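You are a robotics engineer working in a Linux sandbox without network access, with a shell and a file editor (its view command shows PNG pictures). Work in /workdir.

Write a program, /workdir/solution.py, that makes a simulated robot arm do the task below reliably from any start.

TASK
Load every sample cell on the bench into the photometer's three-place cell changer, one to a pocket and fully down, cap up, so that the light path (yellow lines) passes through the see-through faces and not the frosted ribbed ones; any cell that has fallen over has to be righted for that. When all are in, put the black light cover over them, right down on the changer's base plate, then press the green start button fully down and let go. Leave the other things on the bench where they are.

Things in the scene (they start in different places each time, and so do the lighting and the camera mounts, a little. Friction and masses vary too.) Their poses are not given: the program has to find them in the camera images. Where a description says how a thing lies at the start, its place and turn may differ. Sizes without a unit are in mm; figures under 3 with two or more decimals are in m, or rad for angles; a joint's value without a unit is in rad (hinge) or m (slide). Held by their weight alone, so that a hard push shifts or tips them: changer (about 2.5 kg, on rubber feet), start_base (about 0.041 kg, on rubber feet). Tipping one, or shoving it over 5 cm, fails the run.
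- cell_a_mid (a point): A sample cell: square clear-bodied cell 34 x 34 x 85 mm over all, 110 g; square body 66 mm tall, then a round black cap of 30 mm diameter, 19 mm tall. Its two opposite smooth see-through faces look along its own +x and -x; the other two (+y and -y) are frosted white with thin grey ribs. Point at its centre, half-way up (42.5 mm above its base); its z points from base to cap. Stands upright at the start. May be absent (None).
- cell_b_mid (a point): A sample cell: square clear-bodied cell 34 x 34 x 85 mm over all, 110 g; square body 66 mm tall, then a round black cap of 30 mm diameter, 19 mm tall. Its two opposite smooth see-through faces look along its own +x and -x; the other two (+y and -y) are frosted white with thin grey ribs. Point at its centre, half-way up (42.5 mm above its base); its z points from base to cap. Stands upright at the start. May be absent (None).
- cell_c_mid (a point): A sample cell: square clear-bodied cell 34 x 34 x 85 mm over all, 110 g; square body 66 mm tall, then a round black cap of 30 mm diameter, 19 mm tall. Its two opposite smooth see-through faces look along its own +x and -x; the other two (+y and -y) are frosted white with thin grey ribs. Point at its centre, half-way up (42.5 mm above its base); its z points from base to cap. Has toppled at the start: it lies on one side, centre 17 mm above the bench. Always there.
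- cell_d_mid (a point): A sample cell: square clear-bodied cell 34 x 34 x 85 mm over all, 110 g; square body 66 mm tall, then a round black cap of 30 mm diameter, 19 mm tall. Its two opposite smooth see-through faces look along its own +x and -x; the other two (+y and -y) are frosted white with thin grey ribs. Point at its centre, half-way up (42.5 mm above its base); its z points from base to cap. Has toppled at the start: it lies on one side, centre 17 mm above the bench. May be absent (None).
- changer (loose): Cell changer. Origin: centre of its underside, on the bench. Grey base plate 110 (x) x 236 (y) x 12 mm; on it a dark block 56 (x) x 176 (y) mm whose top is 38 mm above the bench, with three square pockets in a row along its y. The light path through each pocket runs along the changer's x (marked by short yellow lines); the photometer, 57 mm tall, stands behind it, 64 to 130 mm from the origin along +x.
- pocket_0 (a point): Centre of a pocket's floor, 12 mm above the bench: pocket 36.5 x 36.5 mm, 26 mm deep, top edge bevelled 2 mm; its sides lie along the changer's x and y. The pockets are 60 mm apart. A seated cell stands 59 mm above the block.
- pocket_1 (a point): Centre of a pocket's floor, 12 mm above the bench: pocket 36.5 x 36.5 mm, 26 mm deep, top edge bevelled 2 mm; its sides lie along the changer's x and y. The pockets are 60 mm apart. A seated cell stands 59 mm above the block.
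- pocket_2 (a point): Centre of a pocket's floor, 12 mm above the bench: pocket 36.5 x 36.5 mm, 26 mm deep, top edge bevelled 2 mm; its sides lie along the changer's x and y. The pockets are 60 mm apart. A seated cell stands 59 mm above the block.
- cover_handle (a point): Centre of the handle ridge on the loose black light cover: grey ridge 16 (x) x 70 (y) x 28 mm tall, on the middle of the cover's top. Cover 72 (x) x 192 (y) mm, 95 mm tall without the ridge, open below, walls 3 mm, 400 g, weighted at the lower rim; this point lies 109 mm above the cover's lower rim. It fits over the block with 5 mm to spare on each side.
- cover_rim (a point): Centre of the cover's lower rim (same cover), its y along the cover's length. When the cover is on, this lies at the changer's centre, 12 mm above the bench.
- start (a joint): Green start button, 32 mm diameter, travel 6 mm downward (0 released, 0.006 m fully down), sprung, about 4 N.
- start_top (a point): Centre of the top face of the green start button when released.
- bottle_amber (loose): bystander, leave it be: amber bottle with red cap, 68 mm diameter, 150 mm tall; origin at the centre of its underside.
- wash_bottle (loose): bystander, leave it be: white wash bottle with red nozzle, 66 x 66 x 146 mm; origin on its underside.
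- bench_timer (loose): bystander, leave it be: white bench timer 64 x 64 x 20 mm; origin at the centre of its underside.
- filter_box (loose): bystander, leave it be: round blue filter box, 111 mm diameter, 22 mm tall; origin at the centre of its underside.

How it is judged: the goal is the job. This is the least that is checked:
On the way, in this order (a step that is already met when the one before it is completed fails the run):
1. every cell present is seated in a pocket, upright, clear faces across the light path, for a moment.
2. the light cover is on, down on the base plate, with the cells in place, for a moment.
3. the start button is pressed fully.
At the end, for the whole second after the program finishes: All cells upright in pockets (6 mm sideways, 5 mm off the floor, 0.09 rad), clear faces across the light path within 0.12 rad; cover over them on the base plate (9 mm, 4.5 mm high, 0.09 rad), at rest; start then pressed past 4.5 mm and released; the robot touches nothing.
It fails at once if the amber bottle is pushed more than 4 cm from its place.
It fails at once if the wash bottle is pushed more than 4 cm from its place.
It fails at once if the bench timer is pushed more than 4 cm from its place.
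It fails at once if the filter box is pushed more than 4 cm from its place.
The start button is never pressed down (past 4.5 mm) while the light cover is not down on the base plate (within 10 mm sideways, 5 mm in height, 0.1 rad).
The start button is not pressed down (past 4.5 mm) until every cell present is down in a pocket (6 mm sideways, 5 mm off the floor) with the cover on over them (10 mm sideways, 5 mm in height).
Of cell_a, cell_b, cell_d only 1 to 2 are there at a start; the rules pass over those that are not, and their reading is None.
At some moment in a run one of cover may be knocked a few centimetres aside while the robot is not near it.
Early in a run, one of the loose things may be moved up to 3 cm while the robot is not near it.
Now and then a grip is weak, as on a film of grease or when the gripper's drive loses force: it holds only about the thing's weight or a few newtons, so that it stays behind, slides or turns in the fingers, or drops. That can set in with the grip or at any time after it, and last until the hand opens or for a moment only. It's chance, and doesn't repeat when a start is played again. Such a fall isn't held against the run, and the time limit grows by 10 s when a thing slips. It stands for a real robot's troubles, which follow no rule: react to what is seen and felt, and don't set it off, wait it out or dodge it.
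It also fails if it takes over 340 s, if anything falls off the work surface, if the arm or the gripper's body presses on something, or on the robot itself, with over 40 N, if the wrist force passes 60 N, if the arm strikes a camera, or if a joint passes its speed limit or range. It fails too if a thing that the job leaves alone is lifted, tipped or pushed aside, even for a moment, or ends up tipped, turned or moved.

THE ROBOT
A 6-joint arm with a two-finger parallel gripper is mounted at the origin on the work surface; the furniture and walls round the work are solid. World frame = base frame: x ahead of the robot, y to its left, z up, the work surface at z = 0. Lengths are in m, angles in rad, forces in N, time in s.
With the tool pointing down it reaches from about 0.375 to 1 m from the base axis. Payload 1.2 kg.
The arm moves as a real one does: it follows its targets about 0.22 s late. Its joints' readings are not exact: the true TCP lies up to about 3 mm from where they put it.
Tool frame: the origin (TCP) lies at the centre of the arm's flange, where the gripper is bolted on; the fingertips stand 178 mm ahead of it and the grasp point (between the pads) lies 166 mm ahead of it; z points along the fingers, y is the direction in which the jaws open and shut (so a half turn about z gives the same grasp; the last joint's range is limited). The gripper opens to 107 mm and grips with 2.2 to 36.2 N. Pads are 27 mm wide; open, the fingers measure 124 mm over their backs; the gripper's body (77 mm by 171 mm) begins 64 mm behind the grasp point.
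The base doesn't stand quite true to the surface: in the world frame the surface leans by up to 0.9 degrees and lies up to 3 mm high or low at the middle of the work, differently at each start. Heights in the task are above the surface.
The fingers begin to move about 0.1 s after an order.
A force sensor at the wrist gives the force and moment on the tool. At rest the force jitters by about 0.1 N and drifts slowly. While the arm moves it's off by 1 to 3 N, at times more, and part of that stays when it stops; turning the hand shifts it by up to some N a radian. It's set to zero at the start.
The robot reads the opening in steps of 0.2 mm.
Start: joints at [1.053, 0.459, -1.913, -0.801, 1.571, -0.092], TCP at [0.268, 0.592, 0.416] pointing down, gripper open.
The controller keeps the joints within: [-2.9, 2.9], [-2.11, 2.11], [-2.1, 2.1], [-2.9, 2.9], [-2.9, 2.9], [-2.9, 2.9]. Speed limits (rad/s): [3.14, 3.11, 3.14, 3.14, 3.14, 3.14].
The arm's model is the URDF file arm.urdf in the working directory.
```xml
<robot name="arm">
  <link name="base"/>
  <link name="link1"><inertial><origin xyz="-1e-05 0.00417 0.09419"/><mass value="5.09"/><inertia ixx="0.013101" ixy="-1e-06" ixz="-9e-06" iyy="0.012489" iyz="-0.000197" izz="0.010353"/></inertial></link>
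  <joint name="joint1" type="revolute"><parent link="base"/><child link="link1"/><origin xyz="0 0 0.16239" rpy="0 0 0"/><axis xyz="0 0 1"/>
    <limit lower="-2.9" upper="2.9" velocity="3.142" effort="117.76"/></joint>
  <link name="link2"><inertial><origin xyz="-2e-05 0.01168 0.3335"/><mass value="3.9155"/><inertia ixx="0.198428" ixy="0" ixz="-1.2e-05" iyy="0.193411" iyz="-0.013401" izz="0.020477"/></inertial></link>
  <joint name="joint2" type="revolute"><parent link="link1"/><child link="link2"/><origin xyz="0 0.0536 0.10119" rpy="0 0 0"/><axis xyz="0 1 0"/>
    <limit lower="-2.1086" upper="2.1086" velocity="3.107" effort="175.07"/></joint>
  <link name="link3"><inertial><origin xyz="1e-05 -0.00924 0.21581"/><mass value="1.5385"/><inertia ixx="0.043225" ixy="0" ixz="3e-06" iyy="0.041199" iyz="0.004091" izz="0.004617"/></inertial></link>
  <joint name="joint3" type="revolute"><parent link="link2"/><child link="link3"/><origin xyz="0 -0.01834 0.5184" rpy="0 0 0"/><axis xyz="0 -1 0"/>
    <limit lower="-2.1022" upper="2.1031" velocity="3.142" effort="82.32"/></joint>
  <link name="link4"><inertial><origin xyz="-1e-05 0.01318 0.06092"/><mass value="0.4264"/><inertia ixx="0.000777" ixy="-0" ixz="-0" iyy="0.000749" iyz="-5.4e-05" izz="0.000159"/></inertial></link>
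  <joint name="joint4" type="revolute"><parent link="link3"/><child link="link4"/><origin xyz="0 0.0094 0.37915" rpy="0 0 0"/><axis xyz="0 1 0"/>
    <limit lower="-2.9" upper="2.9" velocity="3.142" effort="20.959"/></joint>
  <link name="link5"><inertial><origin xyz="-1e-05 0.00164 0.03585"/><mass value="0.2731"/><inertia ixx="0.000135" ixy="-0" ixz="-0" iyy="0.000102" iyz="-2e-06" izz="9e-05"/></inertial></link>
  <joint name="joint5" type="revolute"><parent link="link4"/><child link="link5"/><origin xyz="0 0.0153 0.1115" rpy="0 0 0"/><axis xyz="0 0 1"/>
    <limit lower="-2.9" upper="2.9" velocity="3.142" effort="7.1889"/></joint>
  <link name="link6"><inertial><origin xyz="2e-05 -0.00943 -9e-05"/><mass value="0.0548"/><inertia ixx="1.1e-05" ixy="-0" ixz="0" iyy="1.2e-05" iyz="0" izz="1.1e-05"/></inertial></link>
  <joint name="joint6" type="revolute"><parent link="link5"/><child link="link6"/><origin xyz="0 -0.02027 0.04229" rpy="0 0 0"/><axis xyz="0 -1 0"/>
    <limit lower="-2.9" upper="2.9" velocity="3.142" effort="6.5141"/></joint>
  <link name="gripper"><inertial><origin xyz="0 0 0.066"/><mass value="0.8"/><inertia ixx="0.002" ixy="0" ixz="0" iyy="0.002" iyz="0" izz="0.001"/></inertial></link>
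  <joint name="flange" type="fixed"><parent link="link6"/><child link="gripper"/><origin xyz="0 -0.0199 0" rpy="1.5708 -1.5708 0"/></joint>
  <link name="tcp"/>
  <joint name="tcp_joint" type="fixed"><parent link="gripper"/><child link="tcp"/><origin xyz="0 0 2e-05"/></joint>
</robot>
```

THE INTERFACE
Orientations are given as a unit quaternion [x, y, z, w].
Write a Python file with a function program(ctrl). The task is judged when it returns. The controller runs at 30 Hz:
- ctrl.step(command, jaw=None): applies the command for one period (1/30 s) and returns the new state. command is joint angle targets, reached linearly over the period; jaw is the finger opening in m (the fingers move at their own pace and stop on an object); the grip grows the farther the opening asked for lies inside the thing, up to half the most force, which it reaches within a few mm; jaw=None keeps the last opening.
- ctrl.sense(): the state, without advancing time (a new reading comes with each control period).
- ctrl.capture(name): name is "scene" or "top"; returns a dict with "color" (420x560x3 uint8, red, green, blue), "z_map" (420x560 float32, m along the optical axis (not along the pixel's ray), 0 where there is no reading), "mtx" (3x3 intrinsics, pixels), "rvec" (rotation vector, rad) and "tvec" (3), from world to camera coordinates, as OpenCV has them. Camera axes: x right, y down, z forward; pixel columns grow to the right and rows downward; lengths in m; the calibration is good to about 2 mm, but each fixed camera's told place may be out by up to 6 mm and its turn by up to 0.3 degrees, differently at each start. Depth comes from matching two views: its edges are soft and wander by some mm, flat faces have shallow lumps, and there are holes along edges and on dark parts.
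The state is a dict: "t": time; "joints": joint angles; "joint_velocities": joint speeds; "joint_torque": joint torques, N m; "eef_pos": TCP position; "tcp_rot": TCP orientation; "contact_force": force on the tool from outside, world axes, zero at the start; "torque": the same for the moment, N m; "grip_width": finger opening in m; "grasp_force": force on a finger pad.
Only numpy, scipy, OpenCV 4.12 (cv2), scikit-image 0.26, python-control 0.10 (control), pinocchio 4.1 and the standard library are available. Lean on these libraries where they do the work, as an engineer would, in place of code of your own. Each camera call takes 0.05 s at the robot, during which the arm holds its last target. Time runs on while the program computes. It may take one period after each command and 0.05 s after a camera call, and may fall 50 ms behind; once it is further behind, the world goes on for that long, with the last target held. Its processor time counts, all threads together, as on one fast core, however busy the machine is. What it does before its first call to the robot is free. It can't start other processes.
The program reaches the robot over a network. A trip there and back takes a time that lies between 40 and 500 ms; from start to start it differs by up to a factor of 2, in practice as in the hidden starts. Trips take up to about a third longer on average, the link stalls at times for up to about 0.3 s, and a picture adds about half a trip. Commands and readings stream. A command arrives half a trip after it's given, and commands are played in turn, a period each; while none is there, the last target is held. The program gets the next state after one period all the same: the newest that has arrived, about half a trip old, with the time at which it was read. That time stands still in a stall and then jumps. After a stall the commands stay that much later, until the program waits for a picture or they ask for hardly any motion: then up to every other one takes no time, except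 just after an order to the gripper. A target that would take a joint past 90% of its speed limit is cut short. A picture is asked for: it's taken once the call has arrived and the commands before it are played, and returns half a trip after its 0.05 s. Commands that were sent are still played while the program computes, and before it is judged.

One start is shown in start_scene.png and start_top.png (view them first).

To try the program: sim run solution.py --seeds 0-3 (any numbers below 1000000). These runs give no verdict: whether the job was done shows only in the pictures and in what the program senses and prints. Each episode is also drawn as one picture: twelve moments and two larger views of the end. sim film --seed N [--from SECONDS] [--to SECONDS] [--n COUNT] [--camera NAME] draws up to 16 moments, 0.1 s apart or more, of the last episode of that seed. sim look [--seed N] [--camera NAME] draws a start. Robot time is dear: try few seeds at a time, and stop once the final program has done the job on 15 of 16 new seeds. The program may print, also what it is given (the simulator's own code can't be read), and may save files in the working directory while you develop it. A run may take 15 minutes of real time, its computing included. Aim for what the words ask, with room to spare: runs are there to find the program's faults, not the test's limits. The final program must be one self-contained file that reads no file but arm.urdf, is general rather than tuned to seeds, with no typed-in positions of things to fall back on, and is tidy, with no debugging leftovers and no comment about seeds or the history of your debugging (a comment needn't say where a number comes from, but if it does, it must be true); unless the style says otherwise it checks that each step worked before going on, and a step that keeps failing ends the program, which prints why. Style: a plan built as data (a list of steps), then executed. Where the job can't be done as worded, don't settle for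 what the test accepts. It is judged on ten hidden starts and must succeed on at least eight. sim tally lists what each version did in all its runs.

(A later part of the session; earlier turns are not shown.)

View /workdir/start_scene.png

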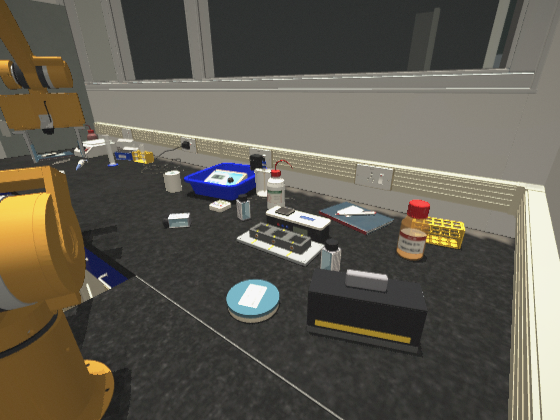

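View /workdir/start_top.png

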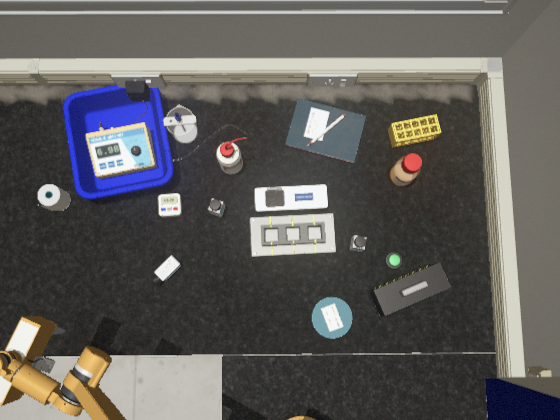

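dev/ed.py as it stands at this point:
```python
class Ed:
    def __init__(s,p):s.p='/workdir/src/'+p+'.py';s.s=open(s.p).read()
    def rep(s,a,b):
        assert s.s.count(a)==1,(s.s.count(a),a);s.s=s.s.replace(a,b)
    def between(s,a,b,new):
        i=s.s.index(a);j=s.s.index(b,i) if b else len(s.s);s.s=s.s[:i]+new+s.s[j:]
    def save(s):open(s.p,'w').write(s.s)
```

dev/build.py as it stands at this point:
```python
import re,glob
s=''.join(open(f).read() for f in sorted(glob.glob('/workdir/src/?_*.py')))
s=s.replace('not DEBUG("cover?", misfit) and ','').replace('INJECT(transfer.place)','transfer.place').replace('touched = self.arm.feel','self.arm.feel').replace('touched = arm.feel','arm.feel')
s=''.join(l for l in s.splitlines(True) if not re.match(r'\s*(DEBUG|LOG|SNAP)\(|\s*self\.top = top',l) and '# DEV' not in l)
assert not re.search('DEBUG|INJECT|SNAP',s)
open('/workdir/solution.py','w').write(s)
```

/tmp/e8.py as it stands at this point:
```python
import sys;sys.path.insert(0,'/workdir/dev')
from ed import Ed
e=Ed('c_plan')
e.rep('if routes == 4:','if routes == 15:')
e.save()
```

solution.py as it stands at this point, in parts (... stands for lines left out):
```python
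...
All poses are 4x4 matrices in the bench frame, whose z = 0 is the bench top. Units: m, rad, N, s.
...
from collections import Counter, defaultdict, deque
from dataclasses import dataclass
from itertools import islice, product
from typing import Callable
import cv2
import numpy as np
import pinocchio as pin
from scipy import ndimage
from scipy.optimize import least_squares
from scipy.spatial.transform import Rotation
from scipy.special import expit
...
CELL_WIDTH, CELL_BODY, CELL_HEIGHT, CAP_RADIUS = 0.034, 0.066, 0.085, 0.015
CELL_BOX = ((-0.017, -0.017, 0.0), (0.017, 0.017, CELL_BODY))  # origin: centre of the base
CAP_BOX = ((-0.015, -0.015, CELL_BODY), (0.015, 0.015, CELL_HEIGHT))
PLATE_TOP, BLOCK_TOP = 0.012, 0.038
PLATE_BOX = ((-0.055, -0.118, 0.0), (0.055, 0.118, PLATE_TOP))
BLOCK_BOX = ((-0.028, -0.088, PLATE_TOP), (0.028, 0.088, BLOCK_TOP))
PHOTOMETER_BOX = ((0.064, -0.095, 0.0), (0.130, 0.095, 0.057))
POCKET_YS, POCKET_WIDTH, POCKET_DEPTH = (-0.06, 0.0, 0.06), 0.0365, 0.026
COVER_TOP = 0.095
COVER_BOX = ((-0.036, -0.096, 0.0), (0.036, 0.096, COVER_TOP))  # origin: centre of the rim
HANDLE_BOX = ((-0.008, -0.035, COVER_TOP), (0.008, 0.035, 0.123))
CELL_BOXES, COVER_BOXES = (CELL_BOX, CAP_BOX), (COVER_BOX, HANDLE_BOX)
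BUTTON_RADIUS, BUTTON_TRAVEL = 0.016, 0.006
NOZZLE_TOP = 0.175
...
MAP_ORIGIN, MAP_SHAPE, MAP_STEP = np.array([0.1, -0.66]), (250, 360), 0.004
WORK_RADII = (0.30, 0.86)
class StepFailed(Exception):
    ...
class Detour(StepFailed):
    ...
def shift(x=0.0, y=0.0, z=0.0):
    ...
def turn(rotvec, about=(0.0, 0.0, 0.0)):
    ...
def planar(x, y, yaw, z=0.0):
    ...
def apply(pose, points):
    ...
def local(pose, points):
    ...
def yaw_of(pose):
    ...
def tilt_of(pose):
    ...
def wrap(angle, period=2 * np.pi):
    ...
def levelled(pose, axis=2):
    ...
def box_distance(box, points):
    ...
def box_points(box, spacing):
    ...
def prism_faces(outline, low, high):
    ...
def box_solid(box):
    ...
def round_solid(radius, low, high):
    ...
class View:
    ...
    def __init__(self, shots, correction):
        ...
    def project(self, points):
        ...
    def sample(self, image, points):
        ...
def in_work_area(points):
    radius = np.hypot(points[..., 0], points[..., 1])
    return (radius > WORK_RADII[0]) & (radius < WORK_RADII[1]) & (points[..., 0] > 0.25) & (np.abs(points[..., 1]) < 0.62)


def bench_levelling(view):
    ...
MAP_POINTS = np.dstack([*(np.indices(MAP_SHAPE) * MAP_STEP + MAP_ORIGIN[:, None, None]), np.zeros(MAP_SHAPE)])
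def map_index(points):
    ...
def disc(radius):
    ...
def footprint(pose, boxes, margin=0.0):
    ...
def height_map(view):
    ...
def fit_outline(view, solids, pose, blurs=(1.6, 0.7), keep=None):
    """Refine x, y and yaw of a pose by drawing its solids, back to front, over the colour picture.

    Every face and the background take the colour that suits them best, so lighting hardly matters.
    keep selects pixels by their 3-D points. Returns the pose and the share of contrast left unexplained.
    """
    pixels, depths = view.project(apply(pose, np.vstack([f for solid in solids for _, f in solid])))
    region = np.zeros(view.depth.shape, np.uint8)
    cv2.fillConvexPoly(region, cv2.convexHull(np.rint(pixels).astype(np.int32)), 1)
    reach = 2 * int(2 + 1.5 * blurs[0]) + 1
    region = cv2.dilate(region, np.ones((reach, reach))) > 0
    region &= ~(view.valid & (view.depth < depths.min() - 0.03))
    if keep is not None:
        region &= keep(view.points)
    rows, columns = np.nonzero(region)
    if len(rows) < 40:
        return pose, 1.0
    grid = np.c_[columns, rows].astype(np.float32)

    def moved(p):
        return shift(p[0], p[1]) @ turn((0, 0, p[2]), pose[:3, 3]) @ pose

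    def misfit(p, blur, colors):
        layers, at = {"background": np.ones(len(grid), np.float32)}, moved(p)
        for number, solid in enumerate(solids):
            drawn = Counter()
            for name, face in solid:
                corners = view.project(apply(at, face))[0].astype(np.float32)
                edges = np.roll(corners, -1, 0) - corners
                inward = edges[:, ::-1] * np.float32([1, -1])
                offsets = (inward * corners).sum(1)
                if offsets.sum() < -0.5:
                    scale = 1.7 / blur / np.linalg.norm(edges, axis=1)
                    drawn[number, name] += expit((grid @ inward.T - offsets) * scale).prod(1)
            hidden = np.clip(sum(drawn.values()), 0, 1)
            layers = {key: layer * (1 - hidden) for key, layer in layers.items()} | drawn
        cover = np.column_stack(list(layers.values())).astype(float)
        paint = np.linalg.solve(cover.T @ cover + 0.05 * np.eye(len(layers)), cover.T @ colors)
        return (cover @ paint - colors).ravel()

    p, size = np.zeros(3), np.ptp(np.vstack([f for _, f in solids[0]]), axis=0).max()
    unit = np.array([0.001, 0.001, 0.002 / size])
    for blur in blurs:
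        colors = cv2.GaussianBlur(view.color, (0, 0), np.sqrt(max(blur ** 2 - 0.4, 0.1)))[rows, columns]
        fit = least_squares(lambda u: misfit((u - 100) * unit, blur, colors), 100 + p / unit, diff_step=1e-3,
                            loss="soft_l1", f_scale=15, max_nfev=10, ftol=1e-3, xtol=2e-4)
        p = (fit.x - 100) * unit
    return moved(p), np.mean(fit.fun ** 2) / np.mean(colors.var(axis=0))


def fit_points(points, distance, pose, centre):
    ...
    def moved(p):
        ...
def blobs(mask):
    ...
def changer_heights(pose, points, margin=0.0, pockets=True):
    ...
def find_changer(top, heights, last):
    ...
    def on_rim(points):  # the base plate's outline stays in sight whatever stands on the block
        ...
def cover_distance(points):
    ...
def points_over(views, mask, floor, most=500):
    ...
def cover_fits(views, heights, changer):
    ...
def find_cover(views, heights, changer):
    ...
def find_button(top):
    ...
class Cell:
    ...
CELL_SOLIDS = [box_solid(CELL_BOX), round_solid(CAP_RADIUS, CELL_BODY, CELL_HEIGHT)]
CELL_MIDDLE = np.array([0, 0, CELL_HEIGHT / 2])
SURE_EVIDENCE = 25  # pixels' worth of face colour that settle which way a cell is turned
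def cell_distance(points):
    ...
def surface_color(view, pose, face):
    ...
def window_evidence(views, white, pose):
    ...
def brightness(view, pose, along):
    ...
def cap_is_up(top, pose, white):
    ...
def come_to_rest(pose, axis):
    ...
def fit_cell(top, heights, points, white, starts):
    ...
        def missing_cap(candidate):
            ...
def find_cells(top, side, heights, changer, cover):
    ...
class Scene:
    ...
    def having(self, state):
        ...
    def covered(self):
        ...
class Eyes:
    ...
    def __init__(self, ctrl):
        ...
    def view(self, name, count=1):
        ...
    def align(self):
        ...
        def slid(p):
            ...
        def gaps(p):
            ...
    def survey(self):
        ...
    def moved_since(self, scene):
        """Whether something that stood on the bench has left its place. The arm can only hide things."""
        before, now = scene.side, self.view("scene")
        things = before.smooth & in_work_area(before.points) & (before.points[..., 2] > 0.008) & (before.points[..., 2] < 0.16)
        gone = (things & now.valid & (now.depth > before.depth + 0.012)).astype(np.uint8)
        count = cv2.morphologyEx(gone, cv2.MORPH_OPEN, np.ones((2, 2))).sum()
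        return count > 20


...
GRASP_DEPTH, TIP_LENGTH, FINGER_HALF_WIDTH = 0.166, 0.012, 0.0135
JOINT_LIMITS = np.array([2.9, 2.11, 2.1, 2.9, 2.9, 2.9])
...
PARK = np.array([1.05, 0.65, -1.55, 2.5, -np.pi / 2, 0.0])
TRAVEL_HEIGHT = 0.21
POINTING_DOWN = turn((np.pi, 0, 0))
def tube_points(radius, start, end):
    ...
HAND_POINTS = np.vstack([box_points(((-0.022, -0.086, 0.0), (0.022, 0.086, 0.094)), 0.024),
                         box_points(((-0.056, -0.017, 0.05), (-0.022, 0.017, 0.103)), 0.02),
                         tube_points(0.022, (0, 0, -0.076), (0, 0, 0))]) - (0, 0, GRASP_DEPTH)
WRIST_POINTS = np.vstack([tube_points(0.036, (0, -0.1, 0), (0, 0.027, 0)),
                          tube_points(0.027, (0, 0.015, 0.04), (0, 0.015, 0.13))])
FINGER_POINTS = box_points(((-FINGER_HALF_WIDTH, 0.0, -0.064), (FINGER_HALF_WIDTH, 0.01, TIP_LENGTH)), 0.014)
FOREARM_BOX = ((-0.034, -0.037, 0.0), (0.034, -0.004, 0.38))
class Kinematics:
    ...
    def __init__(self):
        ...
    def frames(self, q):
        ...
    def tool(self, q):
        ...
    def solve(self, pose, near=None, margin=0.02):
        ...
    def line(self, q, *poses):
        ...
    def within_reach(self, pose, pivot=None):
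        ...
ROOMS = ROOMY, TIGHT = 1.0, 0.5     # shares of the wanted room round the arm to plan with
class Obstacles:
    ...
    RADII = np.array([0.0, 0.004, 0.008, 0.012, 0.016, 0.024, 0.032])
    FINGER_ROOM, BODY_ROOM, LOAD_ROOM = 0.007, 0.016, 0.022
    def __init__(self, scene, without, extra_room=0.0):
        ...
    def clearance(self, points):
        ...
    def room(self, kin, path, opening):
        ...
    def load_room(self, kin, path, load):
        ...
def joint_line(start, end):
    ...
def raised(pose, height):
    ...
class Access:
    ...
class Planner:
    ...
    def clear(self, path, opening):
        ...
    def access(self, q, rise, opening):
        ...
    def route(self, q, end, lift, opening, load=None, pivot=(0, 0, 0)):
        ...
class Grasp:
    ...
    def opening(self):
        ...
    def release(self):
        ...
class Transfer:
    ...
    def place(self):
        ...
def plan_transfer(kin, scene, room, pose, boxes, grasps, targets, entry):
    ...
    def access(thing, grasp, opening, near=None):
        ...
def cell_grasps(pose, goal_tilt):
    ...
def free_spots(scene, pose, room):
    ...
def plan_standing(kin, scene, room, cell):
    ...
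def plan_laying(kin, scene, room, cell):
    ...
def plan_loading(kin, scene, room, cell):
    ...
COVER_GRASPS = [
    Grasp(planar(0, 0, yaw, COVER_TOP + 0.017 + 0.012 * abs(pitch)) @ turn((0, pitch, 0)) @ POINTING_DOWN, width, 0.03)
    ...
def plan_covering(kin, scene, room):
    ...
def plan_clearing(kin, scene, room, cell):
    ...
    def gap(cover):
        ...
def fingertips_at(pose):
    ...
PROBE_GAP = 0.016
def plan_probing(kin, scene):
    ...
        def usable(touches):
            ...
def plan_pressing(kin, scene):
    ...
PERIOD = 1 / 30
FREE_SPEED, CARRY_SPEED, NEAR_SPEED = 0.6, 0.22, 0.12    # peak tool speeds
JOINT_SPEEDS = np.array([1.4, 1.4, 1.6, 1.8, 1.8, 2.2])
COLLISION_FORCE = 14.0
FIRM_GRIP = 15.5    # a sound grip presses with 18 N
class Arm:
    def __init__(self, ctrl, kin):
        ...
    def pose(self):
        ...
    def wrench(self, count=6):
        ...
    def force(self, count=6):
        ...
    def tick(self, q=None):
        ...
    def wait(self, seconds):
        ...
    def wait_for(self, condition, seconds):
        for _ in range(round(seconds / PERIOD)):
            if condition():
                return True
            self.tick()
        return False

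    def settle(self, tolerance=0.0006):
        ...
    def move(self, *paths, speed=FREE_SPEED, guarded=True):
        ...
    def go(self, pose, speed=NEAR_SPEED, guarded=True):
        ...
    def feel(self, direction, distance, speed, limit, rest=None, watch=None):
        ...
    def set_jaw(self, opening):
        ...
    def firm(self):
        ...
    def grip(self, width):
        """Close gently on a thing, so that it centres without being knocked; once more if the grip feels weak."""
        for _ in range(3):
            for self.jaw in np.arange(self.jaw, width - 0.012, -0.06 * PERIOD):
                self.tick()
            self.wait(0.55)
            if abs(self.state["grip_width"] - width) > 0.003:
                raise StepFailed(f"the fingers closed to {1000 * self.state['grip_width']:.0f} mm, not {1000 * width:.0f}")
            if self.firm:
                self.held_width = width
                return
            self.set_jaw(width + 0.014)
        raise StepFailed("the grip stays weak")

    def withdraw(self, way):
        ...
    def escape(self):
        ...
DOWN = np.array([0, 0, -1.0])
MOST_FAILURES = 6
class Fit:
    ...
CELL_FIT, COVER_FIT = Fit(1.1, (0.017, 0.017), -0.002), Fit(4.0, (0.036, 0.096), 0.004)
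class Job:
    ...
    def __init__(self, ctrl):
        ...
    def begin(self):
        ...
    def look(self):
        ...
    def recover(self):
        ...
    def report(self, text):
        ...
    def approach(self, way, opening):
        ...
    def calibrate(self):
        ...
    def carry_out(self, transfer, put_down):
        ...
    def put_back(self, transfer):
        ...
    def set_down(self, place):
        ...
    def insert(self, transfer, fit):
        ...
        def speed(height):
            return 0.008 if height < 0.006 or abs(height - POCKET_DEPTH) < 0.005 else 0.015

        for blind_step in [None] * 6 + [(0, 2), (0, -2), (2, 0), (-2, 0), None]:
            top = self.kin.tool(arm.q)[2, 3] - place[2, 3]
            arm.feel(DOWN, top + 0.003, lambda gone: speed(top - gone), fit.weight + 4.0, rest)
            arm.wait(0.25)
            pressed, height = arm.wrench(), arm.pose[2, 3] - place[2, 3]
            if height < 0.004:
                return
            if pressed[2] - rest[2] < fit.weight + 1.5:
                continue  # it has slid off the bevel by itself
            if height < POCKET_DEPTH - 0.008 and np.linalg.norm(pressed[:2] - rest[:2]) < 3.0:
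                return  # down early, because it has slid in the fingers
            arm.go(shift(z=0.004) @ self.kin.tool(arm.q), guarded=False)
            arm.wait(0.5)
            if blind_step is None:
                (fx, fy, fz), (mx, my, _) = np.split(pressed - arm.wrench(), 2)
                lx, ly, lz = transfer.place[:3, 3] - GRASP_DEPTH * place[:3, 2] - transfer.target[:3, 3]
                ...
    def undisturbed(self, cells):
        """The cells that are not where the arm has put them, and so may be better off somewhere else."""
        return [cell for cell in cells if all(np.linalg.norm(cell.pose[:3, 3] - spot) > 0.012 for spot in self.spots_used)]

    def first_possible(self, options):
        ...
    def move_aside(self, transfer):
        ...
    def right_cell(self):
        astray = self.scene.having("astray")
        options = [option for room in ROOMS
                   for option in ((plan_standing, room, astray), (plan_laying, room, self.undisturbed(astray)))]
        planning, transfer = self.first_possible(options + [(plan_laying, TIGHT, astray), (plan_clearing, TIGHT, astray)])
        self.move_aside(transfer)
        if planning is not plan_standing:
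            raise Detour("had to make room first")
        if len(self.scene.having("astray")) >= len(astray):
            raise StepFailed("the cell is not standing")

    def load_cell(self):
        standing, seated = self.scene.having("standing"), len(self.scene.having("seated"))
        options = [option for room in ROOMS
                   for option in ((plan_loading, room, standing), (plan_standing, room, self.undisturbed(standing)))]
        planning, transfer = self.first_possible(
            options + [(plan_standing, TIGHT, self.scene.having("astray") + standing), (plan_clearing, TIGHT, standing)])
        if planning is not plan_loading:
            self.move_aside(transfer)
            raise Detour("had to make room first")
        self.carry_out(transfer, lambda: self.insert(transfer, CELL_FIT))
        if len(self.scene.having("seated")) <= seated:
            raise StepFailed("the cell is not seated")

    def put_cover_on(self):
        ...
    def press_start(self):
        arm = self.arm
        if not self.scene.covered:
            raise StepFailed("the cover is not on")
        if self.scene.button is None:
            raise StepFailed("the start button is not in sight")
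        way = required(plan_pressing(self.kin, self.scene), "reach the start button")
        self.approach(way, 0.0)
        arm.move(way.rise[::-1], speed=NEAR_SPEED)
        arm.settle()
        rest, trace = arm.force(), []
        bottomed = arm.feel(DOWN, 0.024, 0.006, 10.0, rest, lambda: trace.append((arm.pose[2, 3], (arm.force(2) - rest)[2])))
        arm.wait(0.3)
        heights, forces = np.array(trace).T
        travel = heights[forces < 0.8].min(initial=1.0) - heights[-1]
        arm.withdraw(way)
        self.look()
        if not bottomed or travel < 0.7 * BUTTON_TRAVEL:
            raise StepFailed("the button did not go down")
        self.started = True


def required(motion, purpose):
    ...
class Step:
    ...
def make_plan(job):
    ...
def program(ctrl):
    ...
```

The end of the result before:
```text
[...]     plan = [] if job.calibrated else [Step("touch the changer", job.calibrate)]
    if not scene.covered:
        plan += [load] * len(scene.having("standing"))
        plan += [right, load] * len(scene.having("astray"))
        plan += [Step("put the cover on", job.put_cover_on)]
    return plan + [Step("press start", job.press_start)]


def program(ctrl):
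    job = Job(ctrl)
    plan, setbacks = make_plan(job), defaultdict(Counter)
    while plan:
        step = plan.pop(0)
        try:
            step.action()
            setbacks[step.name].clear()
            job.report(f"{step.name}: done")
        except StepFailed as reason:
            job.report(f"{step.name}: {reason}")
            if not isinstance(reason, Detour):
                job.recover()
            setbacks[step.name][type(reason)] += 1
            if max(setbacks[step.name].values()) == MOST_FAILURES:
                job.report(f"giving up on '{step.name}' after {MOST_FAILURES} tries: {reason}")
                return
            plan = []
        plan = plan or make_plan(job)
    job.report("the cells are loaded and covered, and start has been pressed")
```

```bash
cd /workdir && cp -r src /tmp/src_bak && cat > /tmp/e.py <<'EOF'
import sys; sys.path.insert(0,'/workdir/dev')
from ed import Ed
e=Ed('b_vision')
e.rep("""    return (radius > WORK_RADII[0]) & (radius < WORK_RADII[1]) & (points[..., 0] > 0.25) & (np.abs(points[..., 1]) < 0.62)
""","""    ahead = (points[..., 0] > 0.25) & (np.abs(points[..., 1]) < 0.62)
    return ahead & (radius > WORK_RADII[0]) & (radius < WORK_RADII[1])
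""")
e.rep("""        things = before.smooth & in_work_area(before.points) & (before.points[..., 2] > 0.008) & (before.points[..., 2] < 0.16)
""","""        height = before.points[..., 2]
        things = before.smooth & in_work_area(before.points) & (height > 0.008) & (height < 0.16)
""")
e.rep("if offsets.sum() < -0.5:","if offsets.sum() < -0.5:  # twice the face's signed area: it is turned to the camera")
e.rep("""    p, size = np.zeros(3), np.ptp(""","""    # The solver's difference step is relative, so the unknowns are shifted by 100 to make it a tenth of a unit.
    p, size = np.zeros(3), np.ptp(""")
e.save()
e=Ed('d_run')
e.rep("""            if condition():
                return True
            self.tick()
        return False
""","""            if condition():
                return
            self.tick()
""")
e.rep("once more if the grip feels weak.","afresh if the grip feels weak.")
e.rep("""            if abs(self.state["grip_width"] - width) > 0.003:
                raise StepFailed(f"the fingers closed to {1000 * self.state['grip_width']:.0f} mm, not {1000 * width:.0f}")
""","""            reached = self.state["grip_width"]
            if abs(reached - width) > 0.003:
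                raise StepFailed(f"the fingers closed to {1000 * reached:.0f} mm, not {1000 * width:.0f}")
""")
e.rep("""        return [cell for cell in cells if all(np.linalg.norm(cell.pose[:3, 3] - spot) > 0.012 for spot in self.spots_used)]
""","""        return [cell for cell in cells
                if all(np.linalg.norm(cell.pose[:3, 3] - spot) > 0.012 for spot in self.spots_used)]
""")
e.rep("""        planning, transfer = self.first_possible(options + [(plan_laying, TIGHT, astray), (plan_clearing, TIGHT, astray)])
""","""        options += [(plan_laying, TIGHT, astray), (plan_clearing, TIGHT, astray)]
        planning, transfer = self.first_possible(options)
""")
e.rep("""        planning, transfer = self.first_possible(
            options + [(plan_standing, TIGHT, self.scene.having("astray") + standing), (plan_clearing, TIGHT, standing)])
""","""        options += [(plan_standing, TIGHT, self.scene.having("astray") + standing), (plan_clearing, TIGHT, standing)]
        planning, transfer = self.first_possible(options)
""")
e.rep("""        bottomed = arm.feel(DOWN, 0.024, 0.006, 10.0, rest, lambda: trace.append((arm.pose[2, 3], (arm.force(2) - rest)[2])))
""","""        bottomed = arm.feel(DOWN, 0.024, 0.006, 10.0, rest,
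                            watch=lambda: trace.append((arm.pose[2, 3], (arm.force(2) - rest)[2])))
""")
e.rep("""                (fx, fy, fz), (mx, my, _) = np.split(pressed - arm.wrench(), 2)
                lx, ly, lz = transfer.place[:3, 3] -""","""                # The moment about the flange tells where the lower edge has caught.
                (fx, fy, fz), (mx, my, _) = np.split(pressed - arm.wrench(), 2)
                lx, ly, lz = place[:3, 3] -""")
e.save()
EOF
python3 /tmp/e.py && python3 dev/build.py && awk 'length>120{print NR": "length}' solution.py; python3 -m pyflakes solution.py 2>&1 | head; python3 -c "import solution"; nproc; sim --help 2>&1 | head -30
```

```text
4
usage: sim [-h] {run,look,film,tally} ...

positional arguments:
  {run,look,film,tally}

options:
  -h, --help            show this help message and exit
```

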